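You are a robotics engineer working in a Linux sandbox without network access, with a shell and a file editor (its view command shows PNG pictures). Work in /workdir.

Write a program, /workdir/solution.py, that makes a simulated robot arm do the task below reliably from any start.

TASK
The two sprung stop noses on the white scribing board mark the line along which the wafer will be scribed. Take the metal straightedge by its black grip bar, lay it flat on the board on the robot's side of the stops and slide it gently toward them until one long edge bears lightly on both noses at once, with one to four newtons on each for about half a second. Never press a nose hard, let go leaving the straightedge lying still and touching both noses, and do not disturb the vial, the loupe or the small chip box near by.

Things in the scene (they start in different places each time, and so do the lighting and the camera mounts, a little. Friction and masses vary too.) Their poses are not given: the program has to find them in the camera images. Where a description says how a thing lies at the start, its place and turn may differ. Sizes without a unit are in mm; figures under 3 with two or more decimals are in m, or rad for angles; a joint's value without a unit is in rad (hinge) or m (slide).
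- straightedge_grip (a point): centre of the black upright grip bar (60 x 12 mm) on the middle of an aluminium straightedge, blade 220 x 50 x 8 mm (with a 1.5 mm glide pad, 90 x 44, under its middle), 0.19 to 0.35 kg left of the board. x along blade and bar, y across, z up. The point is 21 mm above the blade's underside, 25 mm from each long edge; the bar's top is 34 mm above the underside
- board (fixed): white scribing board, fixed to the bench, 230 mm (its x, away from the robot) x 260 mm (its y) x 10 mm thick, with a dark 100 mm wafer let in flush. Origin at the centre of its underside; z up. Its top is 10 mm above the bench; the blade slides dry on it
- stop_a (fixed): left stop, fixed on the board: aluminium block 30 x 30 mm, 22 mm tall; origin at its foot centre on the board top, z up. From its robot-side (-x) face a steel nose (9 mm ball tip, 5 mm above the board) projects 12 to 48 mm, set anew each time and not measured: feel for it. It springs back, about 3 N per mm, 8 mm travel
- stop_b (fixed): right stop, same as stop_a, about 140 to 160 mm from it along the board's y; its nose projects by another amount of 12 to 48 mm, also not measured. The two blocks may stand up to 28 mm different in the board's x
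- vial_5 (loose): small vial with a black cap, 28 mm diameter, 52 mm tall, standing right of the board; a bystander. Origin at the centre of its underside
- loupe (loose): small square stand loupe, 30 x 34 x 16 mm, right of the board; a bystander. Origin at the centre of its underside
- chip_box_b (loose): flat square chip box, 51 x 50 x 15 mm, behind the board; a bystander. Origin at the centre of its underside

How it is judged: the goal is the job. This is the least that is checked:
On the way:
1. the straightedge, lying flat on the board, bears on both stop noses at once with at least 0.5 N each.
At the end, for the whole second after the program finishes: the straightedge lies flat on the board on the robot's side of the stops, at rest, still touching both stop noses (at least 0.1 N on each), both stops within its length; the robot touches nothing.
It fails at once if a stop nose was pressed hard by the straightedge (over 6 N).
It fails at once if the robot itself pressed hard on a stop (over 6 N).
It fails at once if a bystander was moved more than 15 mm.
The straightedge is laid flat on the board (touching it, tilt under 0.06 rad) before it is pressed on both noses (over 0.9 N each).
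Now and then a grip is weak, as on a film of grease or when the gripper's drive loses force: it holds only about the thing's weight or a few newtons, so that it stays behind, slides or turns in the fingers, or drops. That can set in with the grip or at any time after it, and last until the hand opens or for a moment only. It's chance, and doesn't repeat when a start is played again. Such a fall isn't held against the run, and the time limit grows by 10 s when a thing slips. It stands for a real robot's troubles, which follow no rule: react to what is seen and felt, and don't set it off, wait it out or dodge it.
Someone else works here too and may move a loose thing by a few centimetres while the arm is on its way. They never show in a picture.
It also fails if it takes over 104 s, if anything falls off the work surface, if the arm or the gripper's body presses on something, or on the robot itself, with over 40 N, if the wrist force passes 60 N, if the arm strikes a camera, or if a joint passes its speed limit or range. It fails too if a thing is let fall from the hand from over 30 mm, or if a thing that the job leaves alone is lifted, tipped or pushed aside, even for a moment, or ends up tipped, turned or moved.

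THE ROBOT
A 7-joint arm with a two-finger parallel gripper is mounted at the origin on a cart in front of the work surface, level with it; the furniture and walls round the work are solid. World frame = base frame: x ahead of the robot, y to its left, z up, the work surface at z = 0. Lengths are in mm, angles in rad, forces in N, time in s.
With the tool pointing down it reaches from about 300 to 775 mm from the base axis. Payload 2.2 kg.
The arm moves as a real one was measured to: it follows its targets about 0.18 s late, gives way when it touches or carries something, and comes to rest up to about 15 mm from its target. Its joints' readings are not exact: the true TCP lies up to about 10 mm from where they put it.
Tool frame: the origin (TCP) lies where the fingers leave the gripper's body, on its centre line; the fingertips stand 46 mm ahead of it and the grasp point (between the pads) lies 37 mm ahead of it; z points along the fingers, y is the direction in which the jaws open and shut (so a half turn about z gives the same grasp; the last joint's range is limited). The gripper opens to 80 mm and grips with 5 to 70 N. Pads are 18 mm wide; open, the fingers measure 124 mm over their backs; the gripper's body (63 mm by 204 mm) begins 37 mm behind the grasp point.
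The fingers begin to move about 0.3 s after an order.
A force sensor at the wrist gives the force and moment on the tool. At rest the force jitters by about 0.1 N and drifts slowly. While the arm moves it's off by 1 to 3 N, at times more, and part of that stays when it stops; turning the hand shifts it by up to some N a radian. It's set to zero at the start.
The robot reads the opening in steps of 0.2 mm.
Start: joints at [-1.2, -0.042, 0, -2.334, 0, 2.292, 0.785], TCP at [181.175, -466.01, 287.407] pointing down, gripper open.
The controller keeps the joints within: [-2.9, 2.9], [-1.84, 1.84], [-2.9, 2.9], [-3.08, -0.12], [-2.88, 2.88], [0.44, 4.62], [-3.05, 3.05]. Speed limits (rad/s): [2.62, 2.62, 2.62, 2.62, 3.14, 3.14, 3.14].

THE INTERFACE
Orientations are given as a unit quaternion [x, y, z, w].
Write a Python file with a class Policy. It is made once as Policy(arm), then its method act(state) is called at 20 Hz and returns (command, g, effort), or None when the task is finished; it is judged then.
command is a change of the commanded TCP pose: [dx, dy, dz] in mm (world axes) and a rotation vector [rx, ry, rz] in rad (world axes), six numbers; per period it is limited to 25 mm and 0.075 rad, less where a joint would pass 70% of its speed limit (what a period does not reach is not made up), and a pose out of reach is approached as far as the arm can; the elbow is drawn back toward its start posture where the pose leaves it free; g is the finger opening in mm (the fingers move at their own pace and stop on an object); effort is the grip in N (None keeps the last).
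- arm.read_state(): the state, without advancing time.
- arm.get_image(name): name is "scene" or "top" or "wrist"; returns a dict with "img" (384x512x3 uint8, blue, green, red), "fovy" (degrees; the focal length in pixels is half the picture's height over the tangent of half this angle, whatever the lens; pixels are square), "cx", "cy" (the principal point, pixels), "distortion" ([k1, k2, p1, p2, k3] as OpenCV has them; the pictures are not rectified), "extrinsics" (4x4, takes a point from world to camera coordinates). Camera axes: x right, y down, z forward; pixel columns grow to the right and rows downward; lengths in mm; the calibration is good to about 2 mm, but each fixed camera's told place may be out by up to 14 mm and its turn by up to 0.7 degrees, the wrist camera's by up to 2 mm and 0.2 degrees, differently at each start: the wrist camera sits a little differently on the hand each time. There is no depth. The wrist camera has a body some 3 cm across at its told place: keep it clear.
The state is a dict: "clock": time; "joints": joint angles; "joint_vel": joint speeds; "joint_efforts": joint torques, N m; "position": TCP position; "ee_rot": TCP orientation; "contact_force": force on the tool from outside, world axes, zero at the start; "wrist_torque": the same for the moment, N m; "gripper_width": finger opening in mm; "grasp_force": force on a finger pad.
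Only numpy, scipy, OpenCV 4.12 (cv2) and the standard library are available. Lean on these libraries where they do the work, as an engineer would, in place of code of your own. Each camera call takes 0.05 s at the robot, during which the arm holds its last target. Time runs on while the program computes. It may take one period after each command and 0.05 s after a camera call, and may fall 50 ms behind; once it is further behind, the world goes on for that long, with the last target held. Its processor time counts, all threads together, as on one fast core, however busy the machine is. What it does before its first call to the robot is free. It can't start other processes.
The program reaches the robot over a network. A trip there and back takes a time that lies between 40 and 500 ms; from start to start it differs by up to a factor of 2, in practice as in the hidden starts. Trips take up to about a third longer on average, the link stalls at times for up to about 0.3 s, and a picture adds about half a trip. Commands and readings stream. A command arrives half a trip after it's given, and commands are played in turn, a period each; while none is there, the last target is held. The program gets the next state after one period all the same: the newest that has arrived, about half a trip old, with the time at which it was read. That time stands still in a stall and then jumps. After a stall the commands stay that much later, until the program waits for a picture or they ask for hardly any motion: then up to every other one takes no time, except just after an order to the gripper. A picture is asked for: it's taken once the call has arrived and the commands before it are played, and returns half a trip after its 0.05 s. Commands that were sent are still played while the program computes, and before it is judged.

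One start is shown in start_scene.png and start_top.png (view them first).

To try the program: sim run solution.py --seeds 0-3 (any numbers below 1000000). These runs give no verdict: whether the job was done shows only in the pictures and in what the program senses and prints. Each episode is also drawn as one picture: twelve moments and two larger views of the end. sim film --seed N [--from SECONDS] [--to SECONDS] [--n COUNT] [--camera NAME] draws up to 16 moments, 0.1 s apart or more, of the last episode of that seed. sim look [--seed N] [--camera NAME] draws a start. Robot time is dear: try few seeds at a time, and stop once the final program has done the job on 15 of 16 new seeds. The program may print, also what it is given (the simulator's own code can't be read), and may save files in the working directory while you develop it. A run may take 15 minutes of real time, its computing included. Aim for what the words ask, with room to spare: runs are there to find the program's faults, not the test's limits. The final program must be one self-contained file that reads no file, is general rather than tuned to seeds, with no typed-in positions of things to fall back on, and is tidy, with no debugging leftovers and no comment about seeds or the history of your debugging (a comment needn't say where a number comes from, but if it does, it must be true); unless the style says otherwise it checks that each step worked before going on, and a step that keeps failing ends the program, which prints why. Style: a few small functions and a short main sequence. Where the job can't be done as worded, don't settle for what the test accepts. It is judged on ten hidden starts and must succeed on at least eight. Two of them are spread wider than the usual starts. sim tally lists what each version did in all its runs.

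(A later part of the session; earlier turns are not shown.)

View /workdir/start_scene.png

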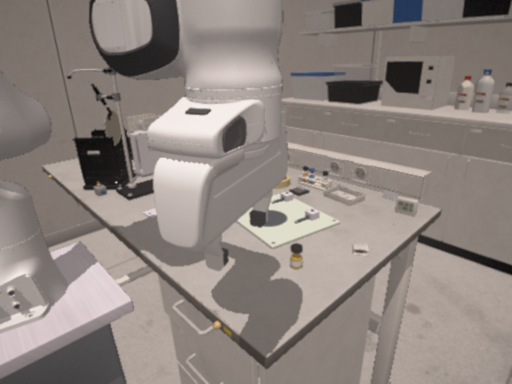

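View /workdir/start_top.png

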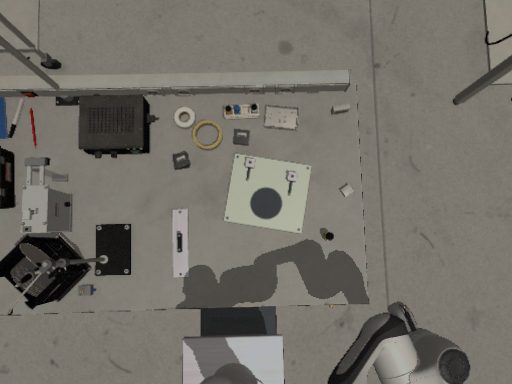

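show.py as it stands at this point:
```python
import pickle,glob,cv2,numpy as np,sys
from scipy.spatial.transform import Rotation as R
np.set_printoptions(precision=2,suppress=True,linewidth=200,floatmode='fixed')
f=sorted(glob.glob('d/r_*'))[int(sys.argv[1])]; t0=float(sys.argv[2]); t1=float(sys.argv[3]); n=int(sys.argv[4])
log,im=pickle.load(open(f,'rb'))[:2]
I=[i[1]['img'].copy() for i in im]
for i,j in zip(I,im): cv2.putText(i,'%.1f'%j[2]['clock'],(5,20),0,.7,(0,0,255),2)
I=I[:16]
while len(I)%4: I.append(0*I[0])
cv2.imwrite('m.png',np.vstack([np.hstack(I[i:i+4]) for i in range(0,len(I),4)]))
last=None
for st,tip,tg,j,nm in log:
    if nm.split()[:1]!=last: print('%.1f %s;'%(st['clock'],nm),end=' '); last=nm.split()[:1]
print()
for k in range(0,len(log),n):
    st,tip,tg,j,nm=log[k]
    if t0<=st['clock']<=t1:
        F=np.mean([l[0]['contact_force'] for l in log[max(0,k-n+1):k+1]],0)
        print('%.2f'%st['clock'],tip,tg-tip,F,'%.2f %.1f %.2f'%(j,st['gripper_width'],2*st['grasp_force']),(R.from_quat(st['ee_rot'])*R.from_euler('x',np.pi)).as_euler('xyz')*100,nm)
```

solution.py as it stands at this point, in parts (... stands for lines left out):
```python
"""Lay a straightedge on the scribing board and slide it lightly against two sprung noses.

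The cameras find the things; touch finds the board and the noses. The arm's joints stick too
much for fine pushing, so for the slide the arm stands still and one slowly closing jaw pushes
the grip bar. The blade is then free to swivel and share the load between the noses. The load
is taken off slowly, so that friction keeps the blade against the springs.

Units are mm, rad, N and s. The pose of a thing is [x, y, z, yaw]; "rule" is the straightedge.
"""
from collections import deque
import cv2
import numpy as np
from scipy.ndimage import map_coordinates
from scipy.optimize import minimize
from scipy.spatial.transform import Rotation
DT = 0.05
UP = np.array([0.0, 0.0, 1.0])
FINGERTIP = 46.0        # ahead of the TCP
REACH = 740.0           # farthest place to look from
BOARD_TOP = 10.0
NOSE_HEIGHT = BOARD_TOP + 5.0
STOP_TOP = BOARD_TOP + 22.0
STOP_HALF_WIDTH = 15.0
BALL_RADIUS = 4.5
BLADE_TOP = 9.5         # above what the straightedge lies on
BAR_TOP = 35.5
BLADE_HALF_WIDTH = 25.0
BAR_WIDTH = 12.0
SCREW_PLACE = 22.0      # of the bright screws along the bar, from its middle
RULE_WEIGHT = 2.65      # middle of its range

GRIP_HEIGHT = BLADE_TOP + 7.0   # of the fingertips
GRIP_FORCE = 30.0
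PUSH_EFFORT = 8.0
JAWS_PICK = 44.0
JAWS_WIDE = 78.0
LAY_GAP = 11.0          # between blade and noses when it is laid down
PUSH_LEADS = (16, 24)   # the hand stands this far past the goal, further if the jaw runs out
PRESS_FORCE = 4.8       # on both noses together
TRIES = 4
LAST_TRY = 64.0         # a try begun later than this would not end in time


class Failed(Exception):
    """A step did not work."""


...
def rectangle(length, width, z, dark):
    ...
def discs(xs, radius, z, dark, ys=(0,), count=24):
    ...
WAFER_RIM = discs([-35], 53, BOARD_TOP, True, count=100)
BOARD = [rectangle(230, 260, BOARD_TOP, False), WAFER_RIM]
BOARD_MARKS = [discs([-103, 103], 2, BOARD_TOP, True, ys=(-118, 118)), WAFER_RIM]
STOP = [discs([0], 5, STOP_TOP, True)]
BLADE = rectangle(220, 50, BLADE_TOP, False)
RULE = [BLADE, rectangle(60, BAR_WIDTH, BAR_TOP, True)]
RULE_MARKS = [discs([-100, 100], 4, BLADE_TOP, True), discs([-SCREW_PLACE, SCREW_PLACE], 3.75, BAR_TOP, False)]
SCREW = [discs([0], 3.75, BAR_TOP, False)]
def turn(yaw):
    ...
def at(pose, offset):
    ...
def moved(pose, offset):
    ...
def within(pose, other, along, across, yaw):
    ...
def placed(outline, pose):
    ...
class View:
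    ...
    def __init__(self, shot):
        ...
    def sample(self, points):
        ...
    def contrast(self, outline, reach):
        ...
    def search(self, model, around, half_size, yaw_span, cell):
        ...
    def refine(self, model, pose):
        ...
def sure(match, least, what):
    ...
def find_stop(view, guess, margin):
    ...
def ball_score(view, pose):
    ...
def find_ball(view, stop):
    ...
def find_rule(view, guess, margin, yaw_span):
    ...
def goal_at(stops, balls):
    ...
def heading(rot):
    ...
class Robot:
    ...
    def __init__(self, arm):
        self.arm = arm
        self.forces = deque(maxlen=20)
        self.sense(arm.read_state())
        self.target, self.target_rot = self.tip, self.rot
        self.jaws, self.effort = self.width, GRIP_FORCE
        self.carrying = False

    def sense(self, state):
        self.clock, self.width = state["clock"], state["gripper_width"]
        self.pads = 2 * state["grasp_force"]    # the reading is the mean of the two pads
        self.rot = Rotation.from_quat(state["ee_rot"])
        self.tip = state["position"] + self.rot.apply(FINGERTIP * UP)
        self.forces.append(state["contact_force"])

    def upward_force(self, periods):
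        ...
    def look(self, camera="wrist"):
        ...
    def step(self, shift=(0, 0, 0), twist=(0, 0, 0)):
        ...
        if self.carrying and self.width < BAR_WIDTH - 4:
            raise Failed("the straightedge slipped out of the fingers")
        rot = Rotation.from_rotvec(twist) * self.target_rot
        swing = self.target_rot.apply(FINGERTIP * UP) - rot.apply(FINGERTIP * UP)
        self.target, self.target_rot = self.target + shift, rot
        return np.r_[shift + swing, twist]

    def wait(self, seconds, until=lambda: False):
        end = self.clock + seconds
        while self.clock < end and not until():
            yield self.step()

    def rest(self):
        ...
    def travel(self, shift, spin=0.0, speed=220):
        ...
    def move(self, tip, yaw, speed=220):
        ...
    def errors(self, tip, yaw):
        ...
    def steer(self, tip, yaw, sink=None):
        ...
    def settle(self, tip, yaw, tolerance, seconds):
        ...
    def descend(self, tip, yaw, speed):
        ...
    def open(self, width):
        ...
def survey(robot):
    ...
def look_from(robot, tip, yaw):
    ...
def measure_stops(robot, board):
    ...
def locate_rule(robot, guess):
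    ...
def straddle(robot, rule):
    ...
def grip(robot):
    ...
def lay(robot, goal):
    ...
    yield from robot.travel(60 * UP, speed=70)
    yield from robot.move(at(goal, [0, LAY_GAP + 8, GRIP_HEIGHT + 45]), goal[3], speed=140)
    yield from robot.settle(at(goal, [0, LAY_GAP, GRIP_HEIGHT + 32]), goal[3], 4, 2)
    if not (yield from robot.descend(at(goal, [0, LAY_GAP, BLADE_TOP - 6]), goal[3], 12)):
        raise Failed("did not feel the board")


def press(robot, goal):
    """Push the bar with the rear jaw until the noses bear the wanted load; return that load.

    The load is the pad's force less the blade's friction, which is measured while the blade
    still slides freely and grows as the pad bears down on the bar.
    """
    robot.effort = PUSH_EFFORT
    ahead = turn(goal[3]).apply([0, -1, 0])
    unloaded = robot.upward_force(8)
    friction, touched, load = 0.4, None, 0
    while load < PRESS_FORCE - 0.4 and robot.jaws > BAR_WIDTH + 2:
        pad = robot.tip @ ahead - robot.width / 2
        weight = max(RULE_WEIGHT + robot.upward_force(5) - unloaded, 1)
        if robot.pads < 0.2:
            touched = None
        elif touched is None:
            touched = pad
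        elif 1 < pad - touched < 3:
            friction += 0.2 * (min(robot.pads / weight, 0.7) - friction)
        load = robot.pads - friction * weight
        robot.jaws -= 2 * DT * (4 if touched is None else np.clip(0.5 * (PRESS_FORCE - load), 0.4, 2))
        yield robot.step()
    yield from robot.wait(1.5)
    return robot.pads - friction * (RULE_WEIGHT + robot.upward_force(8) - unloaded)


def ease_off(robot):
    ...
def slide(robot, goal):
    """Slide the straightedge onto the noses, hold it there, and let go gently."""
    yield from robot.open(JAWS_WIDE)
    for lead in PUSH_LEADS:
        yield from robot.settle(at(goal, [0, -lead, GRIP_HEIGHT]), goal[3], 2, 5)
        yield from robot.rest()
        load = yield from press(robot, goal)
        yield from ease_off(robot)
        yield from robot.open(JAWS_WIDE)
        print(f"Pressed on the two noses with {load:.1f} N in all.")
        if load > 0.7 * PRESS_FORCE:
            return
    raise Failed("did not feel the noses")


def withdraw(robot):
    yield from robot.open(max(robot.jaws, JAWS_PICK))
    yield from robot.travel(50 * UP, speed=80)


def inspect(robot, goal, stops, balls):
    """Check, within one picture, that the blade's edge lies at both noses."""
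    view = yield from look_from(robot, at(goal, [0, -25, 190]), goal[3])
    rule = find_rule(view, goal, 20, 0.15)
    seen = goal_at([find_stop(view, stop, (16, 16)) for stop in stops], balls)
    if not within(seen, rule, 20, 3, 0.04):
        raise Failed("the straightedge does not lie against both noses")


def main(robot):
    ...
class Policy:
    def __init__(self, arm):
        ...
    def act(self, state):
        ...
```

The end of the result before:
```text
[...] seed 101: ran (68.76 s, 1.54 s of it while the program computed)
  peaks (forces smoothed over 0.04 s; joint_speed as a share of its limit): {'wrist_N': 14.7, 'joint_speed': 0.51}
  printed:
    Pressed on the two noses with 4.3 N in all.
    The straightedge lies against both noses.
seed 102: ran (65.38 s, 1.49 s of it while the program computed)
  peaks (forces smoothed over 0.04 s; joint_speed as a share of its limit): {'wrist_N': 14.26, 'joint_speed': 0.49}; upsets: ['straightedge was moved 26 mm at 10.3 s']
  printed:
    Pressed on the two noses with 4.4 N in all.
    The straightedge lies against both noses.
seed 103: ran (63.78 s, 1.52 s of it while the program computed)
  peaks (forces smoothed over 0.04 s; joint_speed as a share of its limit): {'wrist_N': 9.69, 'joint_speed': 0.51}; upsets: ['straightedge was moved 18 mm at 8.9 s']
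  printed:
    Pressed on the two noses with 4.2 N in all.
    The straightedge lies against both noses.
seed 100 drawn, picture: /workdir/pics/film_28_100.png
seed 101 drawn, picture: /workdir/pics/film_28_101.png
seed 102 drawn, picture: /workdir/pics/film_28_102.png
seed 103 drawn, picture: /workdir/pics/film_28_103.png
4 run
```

```bash
cd /workdir; sim run solution.py --seeds 104-109 | grep -v drawn
```

```text
seed 104: ran (63.73 s, 1.44 s of it while the program computed)
  peaks (forces smoothed over 0.04 s; joint_speed as a share of its limit): {'wrist_N': 13.44, 'joint_speed': 0.5}
  printed:
    Pressed on the two noses with 4.4 N in all.
    The straightedge lies against both noses.
seed 105: ran (64.04 s, 1.59 s of it while the program computed)
  peaks (forces smoothed over 0.04 s; joint_speed as a share of its limit): {'wrist_N': 12.61, 'joint_speed': 0.52}; upsets: ['straightedge was moved 29 mm at 10.7 s']
  printed:
    Pressed on the two noses with 4.5 N in all.
    The straightedge lies against both noses.
seed 106: ran (65.7 s, 1.52 s of it while the program computed)
  peaks (forces smoothed over 0.04 s; joint_speed as a share of its limit): {'wrist_N': 12.77, 'joint_speed': 0.51}
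  printed:
    Pressed on the two noses with 4.4 N in all.
    The straightedge lies against both noses.
seed 107: ran (66.98 s, 1.52 s of it while the program computed)
  peaks (forces smoothed over 0.04 s; joint_speed as a share of its limit): {'wrist_N': 13.28, 'joint_speed': 0.51}
  printed:
    Pressed on the two noses with 4.5 N in all.
    The straightedge lies against both noses.
seed 108: ran (65.51 s, 1.46 s of it while the program computed)
  peaks (forces smoothed over 0.04 s; joint_speed as a share of its limit): {'wrist_N': 11.97, 'joint_speed': 0.51}; upsets: ['straightedge was moved 27 mm at 10.2 s']
  printed:
    Pressed on the two noses with 4.4 N in all.
    The straightedge lies against both noses.
seed 109: ran (66.46 s, 1.51 s of it while the program computed)
  peaks (forces smoothed over 0.04 s; joint_speed as a share of its limit): {'wrist_N': 14.65, 'joint_speed': 0.52}
  printed:
    Pressed on the two noses with 4.4 N in all.
    The straightedge lies against both noses.
6 run
```

```bash
cd /workdir; sim run solution.py --seeds 110-115 | grep -v drawn; sim tally
python3 - <<'E'
import cv2,glob,numpy as np
I=[cv2.resize(cv2.imread(glob.glob(f'pics/film_*_{s}.png')[0])[675:,:600],(500,375)) for s in range(100,116)]
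cv2.imwrite('m.png',np.vstack([np.hstack(I[i:i+4]) for i in range(0,16,4)]))
E
```

View /workdir/m.png

```text
seed 110: ran (68.97 s, 1.52 s of it while the program computed)
  peaks (forces smoothed over 0.04 s; joint_speed as a share of its limit): {'wrist_N': 13.22, 'joint_speed': 0.52}
  printed:
    Pressed on the two noses with 2.8 N in all.
    Pressed on the two noses with 5.1 N in all.
    The straightedge lies against both noses.
seed 111: ran (65.65 s, 1.53 s of it while the program computed)
  peaks (forces smoothed over 0.04 s; joint_speed as a share of its limit): {'wrist_N': 13.26, 'joint_speed': 0.5}
  printed:
    Pressed on the two noses with 4.5 N in all.
    The straightedge lies against both noses.
seed 112: ran (67.13 s, 1.54 s of it while the program computed)
  peaks (forces smoothed over 0.04 s; joint_speed as a share of its limit): {'wrist_N': 15.27, 'joint_speed': 0.55}
  printed:
    Pressed on the two noses with 4.3 N in all.
    The straightedge lies against both noses.
seed 113: ran (65.08 s, 1.46 s of it while the program computed)
  peaks (forces smoothed over 0.04 s; joint_speed as a share of its limit): {'wrist_N': 13.71, 'joint_speed': 0.54}
  printed:
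    Pressed on the two noses with 4.3 N in all.
    The straightedge lies against both noses.
seed 114: ran (66.78 s, 1.56 s of it while the program computed)
  peaks (forces smoothed over 0.04 s; joint_speed as a share of its limit): {'wrist_N': 13.23, 'joint_speed': 0.54}
  printed:
    Pressed on the two noses with 4.4 N in all.
    The straightedge lies against both noses.
seed 115: ran (64.54 s, 1.51 s of it while the program computed)
  peaks (forces smoothed over 0.04 s; joint_speed as a share of its limit): {'wrist_N': 12.15, 'joint_speed': 0.55}
  printed:
    Pressed on the two noses with 4.2 N in all.
    The straightedge lies against both noses.
6 run
version 1, e1.py: 1 runs, on seeds 0; peak wrist force 1 N, highest fall 0 mm, largest shift of a thing to be left alone 0 mm
version 2, e2.py: 4 runs, on seeds 1,20,23,32; peak wrist force 1 N, highest fall 0 mm, largest shift of a thing to be left alone 0 mm
version 3, dev.py: 1 runs, on seeds 1; peak wrist force 11 N, highest fall 0 mm, largest shift of a thing to be left alone 0 mm
version 4, dev.py: 1 runs, on seeds 20; peak wrist force 4 N, highest fall 0 mm, largest shift of a thing to be left alone 0 mm
version 5, dev.py: 1 runs, on seeds 20; peak wrist force 11 N, highest fall 0 mm, largest shift of a thing to be left alone 0 mm
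version 6, dev.py: 4 runs, on seeds 2-5; peak wrist force 11 N, highest fall 0 mm, largest shift of a thing to be left alone 0 mm
version 7, dev.py: 6 runs, on seeds 6-11; peak wrist force 14 N, highest fall 0 mm, largest shift of a thing to be left alone 0 mm
version 8, dev2.py: 1 runs, on seeds 11; peak wrist force 1 N, highest fall 0 mm, largest shift of a thing to be left alone 0 mm
version 9, dev2.py: 3 runs, on seeds 8-9,11; peak wrist force 14 N, highest fall 0 mm, largest shift of a thing to be left alone 0 mm
version 10, dev3.py: 1 runs, on seeds 12; peak wrist force 12 N, highest fall 29 mm, largest shift of a thing to be left alone 0 mm
version 11, dev3.py: 1 runs, on seeds 13; peak wrist force 12 N, highest fall 25 mm, largest shift of a thing to be left alone 0 mm
version 12, solution.py as it stands: 16 runs, on seeds 100-115; peak wrist force 15 N, highest fall 0 mm, largest shift of a thing to be left alone 0 mm
```

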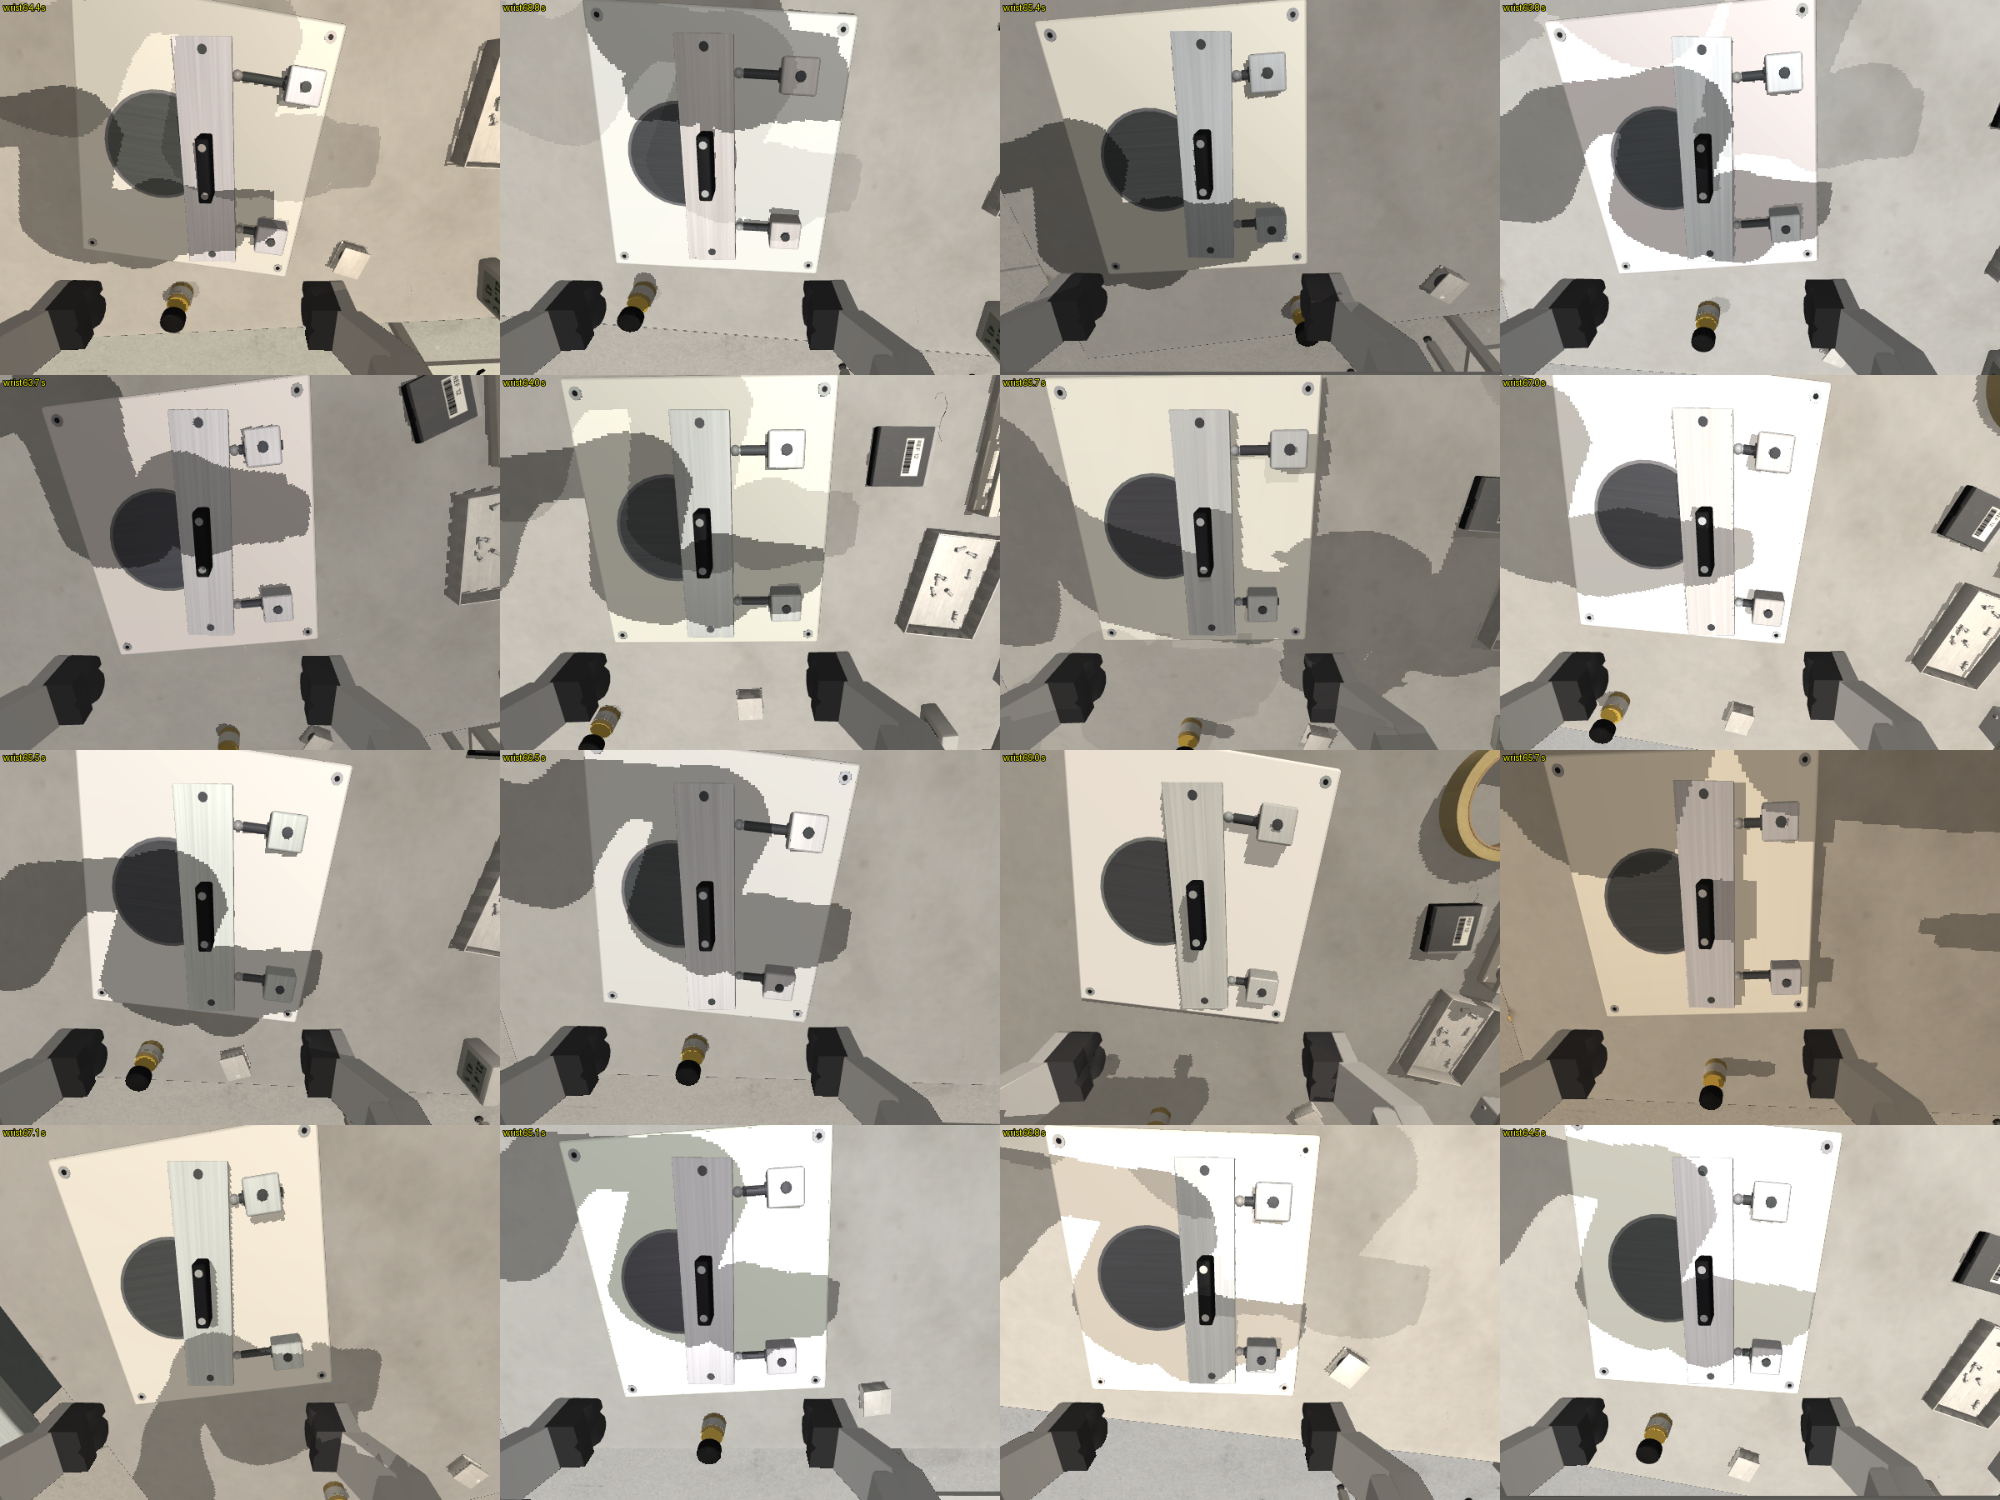

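```bash
cd /workdir; sed -i 's/^def within(g,r,\*a).*$//' wrap.txt; cat solution.py wrap.txt > dev.py; sim run dev.py --seeds 110; python3 show.py -1 26 66 8; python3 nose.py 1
```

```text
seed 110: ran (64.93 s, 1.52 s of it while the program computed)
  peaks (forces smoothed over 0.04 s; joint_speed as a share of its limit): {'wrist_N': 10.49, 'joint_speed': 0.52}
  printed:
    Pressed on the two noses with 2.1 N in all.
    Pressed on the two noses with 3.6 N in all.
    The straightedge lies against both noses.
    scores [0.9, 0.79, 0.85, 0.85, 0.91, 0.84, 0.81, 0.84, 0.82, 0.83, 0.89, 0.88, 0.96, 0.89, 0.92, 0.83] mu 0.40 jaws min 42.3 pad max 7.8
seed 110 drawn, picture: /workdir/pics/film_41_110.png
1 run
0.0 measure_stops/look_from/move/travel; 4.2 measure_stops/look_from/move/rest; 5.0 measure_stops/look_from/move/travel; 6.4 measure_stops/look_from/move/rest; 7.1 measure_stops/look_from/move/travel; 8.6 measure_stops/look_from/move/rest; 9.3 locate_rule/look_from/move/travel; 11.5 locate_rule/look_from/move/rest; 12.2 locate_rule/look_from/move/travel; 13.8 locate_rule/look_from/move/rest; 14.6 straddle/move/travel; 15.6 straddle/move/rest; 16.4 straddle/descend; 18.3 straddle/settle; 19.6 grip/wait; 21.1 lay/travel; 22.3 lay/move/travel; 24.8 lay/move/rest; 25.6 lay/settle; 27.1 lay/descend; 31.1 lay/descend/travel; 31.6 slide/slide/open/wait; 32.8 slide/slide/settle; 35.2 slide/slide/rest; 36.0 slide/slide/press/press mu0.40 L-1.07; 46.4 slide/slide/ease_off; 50.7 slide/slide/open/wait; 51.5 slide/slide/settle; 53.2 slide/slide/rest; 54.0 slide/slide/press/press mu0.40 L-1.08; 57.9 slide/slide/ease_off; 59.1 slide/slide/open/wait; 59.7 slide/wait; 60.2 withdraw/travel; 61.5 inspect/look_from/move/travel; 62.4 inspect/look_from/move/rest; 63.2 ; 
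26.18 [533.80 -72.09  69.17] [13.16 -2.09  2.40] [-1.85  2.04 -2.82] 0.00 11.9 59.99 [  0.33  -1.00 171.32] lay/settle
26.58 [538.44 -72.37  66.32] [12.36 -1.94  3.51] [-1.93  2.09 -2.70] 0.00 11.9 59.99 [  0.36  -0.50 171.89] lay/settle
26.98 [542.38 -72.89  64.46] [10.69 -1.39  4.50] [-1.64  1.98 -2.76] 0.00 11.9 59.99 [  0.31  -0.05 172.33] lay/settle
27.38 [544.68 -73.26  63.50] [ 9.57 -0.83  1.72] [-1.69  2.11 -3.02] 0.00 11.9 59.99 [  0.28   0.30 172.63] lay/descend
27.78 [545.14 -72.98  60.19] [ 9.83 -0.89  0.23] [-1.81  2.05 -2.89] 0.00 11.9 60.00 [  0.64   0.15 172.65] lay/descend
28.18 [545.08 -72.72  55.61] [10.60 -1.05  0.01] [-1.40  2.02 -2.97] 0.00 11.9 60.00 [  1.19  -0.13 172.59] lay/descend
28.58 [545.00 -72.52  51.40] [11.43 -1.23 -0.57] [-1.63  1.77 -2.86] 0.00 11.9 60.00 [  1.59  -0.34 172.54] lay/descend
28.98 [545.73 -72.45  46.92] [11.30 -1.33 -0.90] [-1.71  1.82 -2.72] 0.00 11.9 60.00 [  1.13  -0.29 172.51] lay/descend
29.38 [546.31 -72.42  42.12] [11.09 -1.41 -0.90] [-1.74  1.98 -2.55] 0.00 11.9 60.00 [  0.65  -0.22 172.50] lay/descend
29.78 [546.66 -72.39  37.39] [10.93 -1.48 -0.97] [-1.66  2.05 -2.68] 0.00 11.9 59.99 [  0.35  -0.17 172.48] lay/descend
30.18 [546.89 -72.41  32.69] [10.80 -1.51 -1.06] [-1.67  2.41 -2.60] 0.00 11.9 59.99 [  0.18  -0.13 172.48] lay/descend
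30.58 [547.02 -72.41  27.97] [10.71 -1.56 -1.15] [-1.61  2.30 -2.63] 0.00 11.9 59.99 [  0.08  -0.11 172.48] lay/descend
30.98 [547.09 -72.29  27.74] [10.64 -1.75 -5.71] [-3.62  2.60  0.95] 0.00 11.9 60.00 [  0.07  -0.06 172.40] lay/descend
31.38 [547.11 -72.20  27.49] [10.62 -1.87 -0.06] [-4.90  2.86  3.28] 0.00 11.9 60.02 [  0.05  -0.01 172.35] lay/descend/travel
31.78 [547.18 -72.19  27.52] [10.55 -1.88  2.12] [-5.60  2.95  4.77] 78.00 11.9 60.02 [  0.04  -0.01 172.27] slide/slide/open/wait
32.18 [548.37 -72.36  28.12] [ 9.36 -1.71  1.52] [-4.27  2.65  2.79] 78.00 19.5 0.00 [ -0.28   0.05 172.37] slide/slide/open/wait
32.58 [550.11 -72.98  29.19] [ 7.63 -1.09  0.44] [-1.81  2.00  0.09] 78.00 59.1 0.00 [ -0.61   0.13 172.48] slide/slide/open/wait
32.98 [550.13 -72.92  29.20] [10.61 -0.13  0.79] [-1.86  2.04  0.04] 78.00 78.1 0.00 [ -0.61   0.13 172.49] slide/slide/settle
33.38 [552.68 -72.09  30.67] [12.85  0.56 -0.30] [-1.81  1.96  0.14] 78.00 78.1 0.00 [ -1.05   0.26 172.63] slide/slide/settle
33.78 [558.10 -70.65  31.30] [12.23  0.12 -1.14] [-1.77  1.91  0.35] 78.00 78.1 0.00 [ -1.70   0.43 172.90] slide/slide/settle
34.18 [563.44 -69.92  30.44] [11.28  0.05 -0.29] [-2.09  2.17  0.05] 78.00 78.1 0.00 [ -1.85   0.47 173.04] slide/slide/settle
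34.58 [567.98 -69.47  30.47] [ 9.50  0.04 -0.21] [-1.88  1.95 -0.01] 78.00 78.1 0.00 [ -1.20   0.29 173.12] slide/slide/settle
34.98 [570.97 -69.12  30.37] [7.93 0.00 0.01] [-1.99  2.06  0.30] 78.00 78.1 0.00 [ -0.67   0.13 173.15] slide/slide/settle
35.38 [572.56 -68.94  30.35] [ 6.73 -0.05  0.10] [-1.81  2.01 -0.07] 78.00 78.1 0.00 [ -0.36   0.04 173.11] slide/slide/rest
35.78 [573.13 -68.88  30.34] [ 6.17 -0.12  0.11] [-1.73  1.90  0.11] 78.00 78.1 0.00 [ -0.27   0.01 173.10] slide/slide/rest
36.49 [573.13 -68.92  30.33] [ 6.17 -0.08  0.12] [-1.84  1.95  0.10] 76.00 78.1 0.00 [ -0.26   0.02 173.08] slide/slide/press/press mu0.40 L-1.04
36.89 [573.13 -68.91  30.34] [ 6.16 -0.09  0.11] [-1.79  1.94  0.09] 72.80 76.9 0.00 [ -0.26   0.02 173.08] slide/slide/press/press mu0.40 L-1.04
37.29 [573.11 -68.93  30.30] [ 6.18 -0.07  0.15] [-1.75  1.90  0.10] 69.60 74.0 0.00 [ -0.26   0.02 173.07] slide/slide/press/press mu0.40 L-1.04
37.69 [573.15 -68.92  30.35] [ 6.14 -0.08  0.10] [-1.80  1.92  0.09] 66.40 70.8 0.00 [ -0.27   0.02 173.07] slide/slide/press/press mu0.40 L-1.06
38.09 [573.15 -68.94  30.35] [ 6.14 -0.06  0.10] [-1.72  1.93  0.08] 63.20 67.6 0.00 [ -0.27   0.02 173.06] slide/slide/press/press mu0.40 L-1.03
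38.49 [572.88 -68.99  30.23] [ 6.41 -0.01  0.22] [-1.93  1.96  0.09] 60.40 64.3 0.54 [ -0.16  -0.00 173.05] slide/slide/press/press mu0.40 L-0.52
38.89 [571.31 -69.26  29.62] [7.98 0.27 0.83] [-3.57  2.10  1.58] 58.80 61.1 2.54 [  0.52  -0.15 172.98] slide/slide/press/press mu0.40 L0.76
39.29 [570.49 -69.45  29.31] [8.81 0.45 1.14] [-5.11  2.09  2.85] 57.34 59.3 3.56 [  0.88  -0.23 172.94] slide/slide/press/press mu0.40 L1.37
39.69 [569.72 -69.61  29.01] [9.57 0.61 1.44] [-6.05  2.00  3.75] 56.16 57.9 4.74 [  1.21  -0.30 172.90] slide/slide/press/press mu0.40 L2.12
40.09 [569.15 -69.75  28.81] [10.14  0.76  1.64] [-6.82  2.09  4.46] 55.20 56.6 5.52 [  1.46  -0.35 172.88] slide/slide/press/press mu0.40 L2.67
40.49 [568.68 -69.85  28.64] [10.61  0.85  1.81] [-7.60  2.21  5.22] 54.40 55.6 6.15 [  1.66  -0.39 172.86] slide/slide/press/press mu0.40 L2.97
40.89 [568.54 -69.93  28.59] [10.75  0.93  1.86] [-6.42  1.96  3.61] 53.37 54.7 3.12 [  1.75  -0.41 172.85] slide/slide/press/press mu0.40 L1.09
41.29 [568.58 -70.03  28.60] [10.71  1.03  1.85] [-5.57  1.76  2.60] 52.29 53.8 4.26 [  1.75  -0.40 172.84] slide/slide/press/press mu0.40 L2.51
41.69 [568.13 -70.11  28.49] [11.16  1.11  1.96] [-8.45  2.06  6.23] 51.84 52.9 7.17 [  1.95  -0.44 172.82] slide/slide/press/press mu0.40 L3.58
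42.09 [568.23 -70.16  28.51] [11.07  1.16  1.94] [-5.76  1.68  2.94] 50.57 52.0 6.42 [  1.94  -0.44 172.81] slide/slide/press/press mu0.62 L2.33
42.49 [568.17 -70.19  28.56] [11.13  1.19  1.89] [-7.30  1.76  4.50] 49.26 51.1 6.46 [  2.00  -0.45 172.81] slide/slide/press/press mu0.62 L2.76
42.89 [568.31 -70.23  28.62] [10.99  1.23  1.82] [-5.94  1.49  2.80] 48.00 49.7 3.95 [  1.99  -0.44 172.81] slide/slide/press/press mu0.60 L0.54
43.29 [568.32 -70.31  28.65] [10.97  1.31  1.80] [-7.31  1.77  4.48] 46.98 48.5 7.31 [  2.01  -0.44 172.80] slide/slide/press/press mu0.58 L3.72
43.69 [568.42 -70.31  28.71] [10.87  1.31  1.74] [-6.07  1.64  3.12] 45.75 47.2 3.12 [  2.02  -0.43 172.80] slide/slide/press/press mu0.58 L-0.65
44.09 [568.45 -70.37  28.72] [10.84  1.38  1.73] [-6.05  1.46  3.30] 44.51 46.3 5.86 [  2.02  -0.42 172.80] slide/slide/press/press mu0.58 L2.83
44.49 [568.54 -70.43  28.72] [10.76  1.43  1.73] [-5.94  1.48  2.65] 43.15 44.9 4.35 [  2.02  -0.41 172.80] slide/slide/press/press mu0.58 L1.34
44.89 [568.57 -70.45  28.76] [10.72  1.45  1.69] [-6.53  1.49  3.54] 42.27 43.7 3.49 [  2.03  -0.41 172.80] slide/slide/press/press mu0.58 L4.47/wait
45.29 [568.63 -70.46  28.71] [10.67  1.46  1.74] [-6.19  1.19  2.92] 42.27 42.6 5.71 [  2.03  -0.40 172.80] slide/slide/press/press mu0.58 L4.47/wait
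45.69 [568.66 -70.46  28.77] [10.63  1.46  1.68] [-9.06  1.62  6.46] 42.27 42.4 7.41 [  2.01  -0.40 172.80] slide/slide/press/press mu0.58 L4.47/wait
46.09 [568.64 -70.48  28.74] [10.65  1.48  1.71] [-9.12  1.65  6.52] 42.27 42.4 7.41 [  2.02  -0.40 172.80] slide/slide/press/press mu0.58 L4.47/wait
46.80 [568.67 -70.45  28.76] [10.63  1.46  1.69] [-9.12  1.57  6.54] 42.87 42.4 7.41 [  2.02  -0.40 172.81] slide/slide/ease_off
47.20 [568.71 -70.49  28.76] [10.59  1.50  1.69] [-8.32  1.54  5.63] 44.36 42.4 1.50 [  2.01  -0.39 172.80] slide/slide/ease_off
47.60 [569.21 -70.14  29.05] [10.08  1.14  1.40] [-2.77  1.27 -0.76] 44.92 44.0 0.91 [  1.93  -0.37 172.88] slide/slide/ease_off
48.00 [569.59 -69.99  29.26] [9.70 0.99 1.19] [-2.56  1.52 -0.55] 45.48 44.7 0.75 [  1.86  -0.35 172.91] slide/slide/ease_off
48.40 [569.84 -69.87  29.42] [9.45 0.87 1.03] [-2.52  1.61 -0.53] 46.04 45.3 0.64 [  1.82  -0.34 172.93] slide/slide/ease_off
48.80 [570.13 -69.75  29.61] [9.16 0.75 0.84] [-2.38  1.70 -0.47] 46.60 45.8 0.52 [  1.77  -0.32 172.96] slide/slide/ease_off
49.20 [570.39 -69.65  29.75] [8.90 0.65 0.70] [-2.25  1.83 -0.48] 47.16 46.5 0.41 [  1.73  -0.31 172.98] slide/slide/ease_off
49.60 [570.67 -69.57  29.92] [8.62 0.57 0.53] [-2.15  1.92 -0.37] 47.72 46.9 0.29 [  1.67  -0.30 173.00] slide/slide/ease_off
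50.00 [570.94 -69.49  30.09] [8.35 0.49 0.36] [-1.96  1.99 -0.25] 48.28 47.6 0.18 [  1.63  -0.29 173.01] slide/slide/ease_off
50.40 [571.19 -69.42  30.24] [8.10 0.42 0.21] [-1.83  1.94 -0.19] 48.84 48.1 0.06 [  1.58  -0.28 173.02] slide/slide/ease_off
50.80 [571.44 -69.40  30.38] [7.85 0.41 0.07] [-1.75  1.92 -0.11] 78.00 48.5 0.00 [  1.53  -0.27 173.02] slide/slide/open/wait
51.20 [571.43 -69.43  30.39] [7.86 0.43 0.06] [-1.74  1.97 -0.02] 78.00 50.8 0.00 [  1.54  -0.27 173.01] slide/slide/open/wait
51.60 [571.44 -69.41  30.40] [9.23 0.71 0.10] [-1.75  1.97 -0.08] 78.00 77.9 0.00 [  1.54  -0.27 173.02] slide/slide/settle
52.00 [572.52 -69.16  31.06] [11.72  1.23 -0.51] [-1.83  1.80  0.02] 78.00 78.1 0.00 [  1.33  -0.25 173.01] slide/slide/settle
52.40 [575.72 -68.37  31.65] [11.16  0.98 -1.40] [-1.86  1.97  0.00] 78.00 78.1 0.00 [  0.89  -0.20 173.07] slide/slide/settle
52.80 [578.23 -67.91  31.23] [10.26  0.85 -1.21] [-1.68  1.92  0.17] 78.00 78.1 0.00 [  0.64  -0.20 173.08] slide/slide/settle
53.20 [579.72 -67.64  30.98] [ 9.68  0.78 -1.07] [-1.78  2.00  0.04] 78.00 78.1 0.00 [  0.48  -0.20 173.06] slide/slide/settle
53.60 [580.48 -67.44  30.89] [ 8.92  0.58 -0.98] [-1.93  1.99  0.01] 78.00 78.1 0.00 [  0.40  -0.21 173.05] slide/slide/rest
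54.00 [580.54 -67.40  30.85] [ 8.86  0.54 -0.94] [-1.82  2.03 -0.10] 77.60 78.1 0.00 [  0.40  -0.21 173.06] slide/slide/press/press mu0.40 L-1.08
54.67 [580.56 -67.44  30.88] [ 8.84  0.58 -0.97] [-1.82  2.03 -0.01] 74.40 78.1 0.00 [  0.39  -0.21 173.05] slide/slide/press/press mu0.40 L-1.09
55.08 [580.53 -67.44  30.84] [ 8.87  0.59 -0.93] [-1.83  1.99  0.00] 71.20 75.3 0.00 [  0.40  -0.21 173.05] slide/slide/press/press mu0.40 L-1.10
55.48 [580.55 -67.44  30.86] [ 8.85  0.58 -0.95] [-1.82  1.99 -0.07] 68.00 72.1 0.00 [  0.39  -0.21 173.05] slide/slide/press/press mu0.40 L-1.09
55.88 [580.54 -67.46  30.85] [ 8.85  0.60 -0.94] [-1.77  2.06  0.01] 64.80 69.2 0.00 [  0.40  -0.20 173.05] slide/slide/press/press mu0.40 L-1.10
56.27 [580.53 -67.51  30.87] [ 8.87  0.65 -0.96] [-3.33  2.13  1.28] 62.51 66.0 6.08 [  0.40  -0.20 173.04] slide/slide/press/press mu0.40 L4.17
56.67 [580.21 -67.79  30.42] [ 9.19  0.93 -0.51] [-5.35  1.97  2.59] 62.27 62.7 3.96 [  0.50  -0.21 172.99] slide/slide/press/press mu0.40 L4.69/wait
57.08 [580.19 -67.80  30.45] [ 9.20  0.94 -0.54] [-8.94  2.08  6.36] 62.27 62.3 7.37 [  0.52  -0.21 172.99] slide/slide/press/press mu0.40 L4.69/wait
57.48 [580.20 -67.85  30.46] [ 9.20  0.99 -0.55] [-9.17  2.08  6.62] 62.27 62.3 7.36 [  0.52  -0.21 172.99] slide/slide/press/press mu0.40 L4.69/wait
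57.88 [580.19 -67.83  30.45] [ 9.21  0.97 -0.54] [-9.17  2.08  6.63] 62.27 62.3 7.36 [  0.52  -0.21 172.99] slide/slide/press/press mu0.40 L4.69/wait
58.56 [580.21 -67.84  30.47] [ 9.19  0.98 -0.56] [-9.18  2.09  6.59] 63.87 62.3 7.36 [  0.51  -0.21 172.98] slide/slide/ease_off
58.96 [580.34 -67.76  30.49] [ 9.06  0.90 -0.58] [-5.17  1.95  2.61] 65.01 63.4 0.11 [  0.48  -0.20 173.00] slide/slide/ease_off
59.36 [580.61 -67.66  30.64] [ 8.79  0.80 -0.73] [-1.80  1.87 -0.04] 78.00 64.8 0.00 [  0.42  -0.18 173.03] slide/slide/open/wait
59.76 [580.64 -67.63  30.67] [ 8.76  0.77 -0.76] [-1.82  1.83 -0.03] 78.00 77.6 0.00 [  0.41  -0.18 173.04] slide/wait
60.16 [580.61 -67.67  30.62] [ 8.79  0.81 -0.71] [-1.87  1.83 -0.01] 78.00 78.1 0.00 [  0.42  -0.18 173.02] slide/wait
60.84 [580.77 -67.74  30.77] [ 8.63  0.88 16.41] [-1.84  1.80 -0.04] 78.00 78.1 0.00 [  0.39  -0.17 173.01] withdraw/travel
61.24 [587.03 -68.48  39.07] [ 2.37  1.63 36.06] [-1.96  1.92 -0.23] 78.00 78.1 0.00 [ -1.16   0.28 173.02] withdraw/travel
61.64 [591.70 -69.17  67.86] [-3.01  2.29 25.16] [-1.94  2.25 -0.32] 78.00 78.1 0.00 [ -1.68   0.53 173.04] inspect/look_from/move/travel
62.04 [592.37 -69.29  84.09] [-7.71  2.31 82.96] [-1.88  2.02 -0.31] 78.00 78.1 0.00 [ -1.39   0.52 173.05] inspect/look_from/move/travel
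62.44 [590.99 -69.79 161.21] [-8.34  2.76 43.04] [-1.49  1.44 -0.08] 78.00 78.1 0.00 [ -1.23   0.76 173.00] inspect/look_from/move/rest
62.84 [586.67 -69.57 202.02] [-4.02  2.54  2.23] [-1.51  1.87  0.94] 78.00 78.1 0.00 [ -1.65   1.03 172.97] inspect/look_from/move/rest
89861.pkl len 31 pressed -0.23 N left -0.01 N
```

```bash
cd /workdir; python3 - <<'E'
import pickle,glob,numpy as np
log=pickle.load(open(sorted(glob.glob('d/r_*'))[-1],'rb'))[0]
def T(a,d,al,q):
    c,s,ca,sa=np.cos(q),np.sin(q),np.cos(al),np.sin(al)
    return np.array([[c,-s,0,a],[s*ca,c*ca,-sa,-d*sa],[s*sa,c*sa,ca,d*ca],[0,0,0,1]])
h=np.pi/2
for l in log[400::150]:
    M=np.eye(4)
    for (a,d,al),q in zip([(0,333,0),(0,0,-h),(0,316,h),(82.5,0,h),(-82.5,384,-h)],l[0]['joints']): M=M@T(a,d,al,q)
    r=l[1]-M[:3,3]; u=l[1][:2]/np.linalg.norm(l[1][:2]); print(r.round(1),(r[:2]@u).round(1),l[0]['joints'].round(2))
E
python3 - <<'E'
s=open('solution.py').read()
def rep(a,b):
    global s
    assert s.count(a)==1,a
    s=s.replace(a,b)
def block(a,b,new):
    global s
    i=s.index(a); j=s.index(b,i); s=s[:i]+new+s[j:]
block('The cameras find','Units are','''The cameras find the things; touch finds the board and the noses. The arm's big joints stick too
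much for fine pushing, so they stand still for the slide: one slowly closing jaw pushes the grip
bar, and the springy wrist adds the force. Pushed from one side, the blade is free to swivel and
share the load between the noses. The load is taken off slowly, so that friction keeps the blade
against the springs.

''')
rep('REACH =','WRIST_ABOVE = 255.0     # the wrist joints\' pivot, from the fingertips\nWRIST_BEHIND = 88.0\nREACH =')
rep('RULE_WEIGHT = 2.65      # middle of its range\n','RULE_WEIGHT = 2.65      # middle of its range\nFRICTION = 0.6          # typical of the blade on the board\n')
block('PUSH_LEADS','TRIES =','''PUSH_LEAD = 18.0        # the hand stands this far past the goal, to leave the jaw travel
SLIDE_FORCE = 2.0       # above this the wrist pushes, not the jaw
PRESS_FORCE = 4.6       # on both noses together
MAX_LEAN = 30.0
''')
rep('LAST_TRY = 64.0         # a try begun later than this would not end in time','LAST_TRY = 64.0         # a try begun later than this might not end in time')
rep('''        self.forces = deque(maxlen=20)
''','''        self.forces, self.pad_forces = deque(maxlen=20), deque(maxlen=3)
''')
rep('''        self.pads = 2 * state["grasp_force"]    # the reading is the mean of the two pads
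''','''        self.pad_forces.append(2 * state["grasp_force"])    # the reading is the mean of the two pads
        self.pads = np.mean(self.pad_forces)
''')
rep('''    def wait(self''','''    def lean(self, shift):
        """The command that swings the fingertips' target by a level shift, with the wrist alone."""
        outward = np.r_[self.tip[:2], 0] / np.linalg.norm(self.tip[:2])
        twist = np.cross(shift, UP) / WRIST_ABOVE
        return self.step(np.cross(twist, WRIST_BEHIND * outward - WRIST_ABOVE * UP), twist)

    def wait(self''')
block('def press','def withdraw','''def press(robot, ahead):
    """Push the bar until the noses bear the wanted load, hold it, and return the load.

    Under a closing jaw the wrist gives way downward, which can jam the blade on the board.
    Leaning the wrist forward frees it, so the wrist takes over whenever the blade resists.
    """
    unloaded, leant = robot.upward_force(8), 0

    def load():
        return robot.pads - FRICTION * (RULE_WEIGHT + robot.upward_force(5) - unloaded)

    while load() < PRESS_FORCE - 0.4 and robot.jaws > BAR_WIDTH + 2 and leant < MAX_LEAN:
        if robot.pads < SLIDE_FORCE:
            robot.jaws -= 2 * 1.8 * DT
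            yield robot.step()
        else:
            advance = np.clip(PRESS_FORCE - load(), 1, 2.5) * DT
            leant += advance
            yield robot.lean(advance * ahead)
    yield from robot.wait(1.5)
    return load()


def ease_off(robot, ahead):
    """Lean back so slowly that the blade follows until friction holds it against the springs."""
    end = robot.clock + 15
    while robot.pads > 0 and robot.clock < end:
        yield robot.lean(-np.clip(0.6 * robot.pads, 0.8, 3) * DT * ahead)


def slide(robot, goal):
    """Slide the straightedge onto the noses, hold it there, and let go gently."""
    ahead = turn(goal[3]).apply([0, -1, 0])
    yield from robot.open(JAWS_WIDE)
    yield from robot.settle(at(goal, [0, -PUSH_LEAD, GRIP_HEIGHT]), goal[3], 2, 5)
    yield from robot.rest()
    robot.effort = PUSH_EFFORT
    load = yield from press(robot, ahead)
    yield from ease_off(robot, ahead)
    yield from robot.open(JAWS_WIDE)
    if load < 0.7 * PRESS_FORCE:
        raise Failed(f"did not feel the noses ({load:.1f} N)")
    print(f"Pressed on the two noses with {load:.1f} N in all.")


''')
rep('within(seen, rule, 20, 3, 0.04)','within(seen, rule, 20, 1.5, 0.02)')
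open('solution.py','w').write(s)
s=open('wrap.txt').read()
rep("if 'friction' in L: names[-1]+=' mu%.2f L%.2f'%(L['friction'],L['load']); s.mu=L['friction']","if 'leant' in L: names[-1]+=' u%.1f L%.2f'%(L['leant'],L['load']()); s.mu=L['leant']")
rep("'mu %.2f'","'leant %.1f'")
rep('def press(','def within(g,r,*a): print("offset",np.r_[turn(-g[3]).apply(r[:3]-g[:3]),r[3]-g[3]]); return _within(g,r,*a)\ndef press(')
rep("def slide(robot,goal):\n    yield from _slide(robot,goal); yield from robot.wait(.5); robot.look()","def slide(robot,goal):\n    yield from _slide(robot,goal); robot.look()")
open('wrap.txt','w').write(s)
E
```

```text
[  84.    28.5 -218.7] 88.7 [ 0.3   0.37  0.02 -2.36 -0.02  2.73  0.73]
[  87.3   -9.4 -219.1] 87.8 [-0.16  0.53  0.03 -2.19 -0.03  2.72 -1.05]
[  87.1   -9.4 -219.2] 87.6 [-0.14  0.57  0.01 -2.1  -0.02  2.67 -1.05]
[  82.9   -9.6 -220.8] 83.5 [-0.14  0.57  0.01 -2.09 -0.02  2.65 -1.05]
[  86.6   -9.2 -219.4] 87.0 [-0.13  0.59  0.01 -2.06 -0.01  2.65 -1.05]
[  90.2  -10.6 -217.9] 90.8 [-0.13  0.38  0.01 -2.06 -0.01  2.45 -1.05]
```

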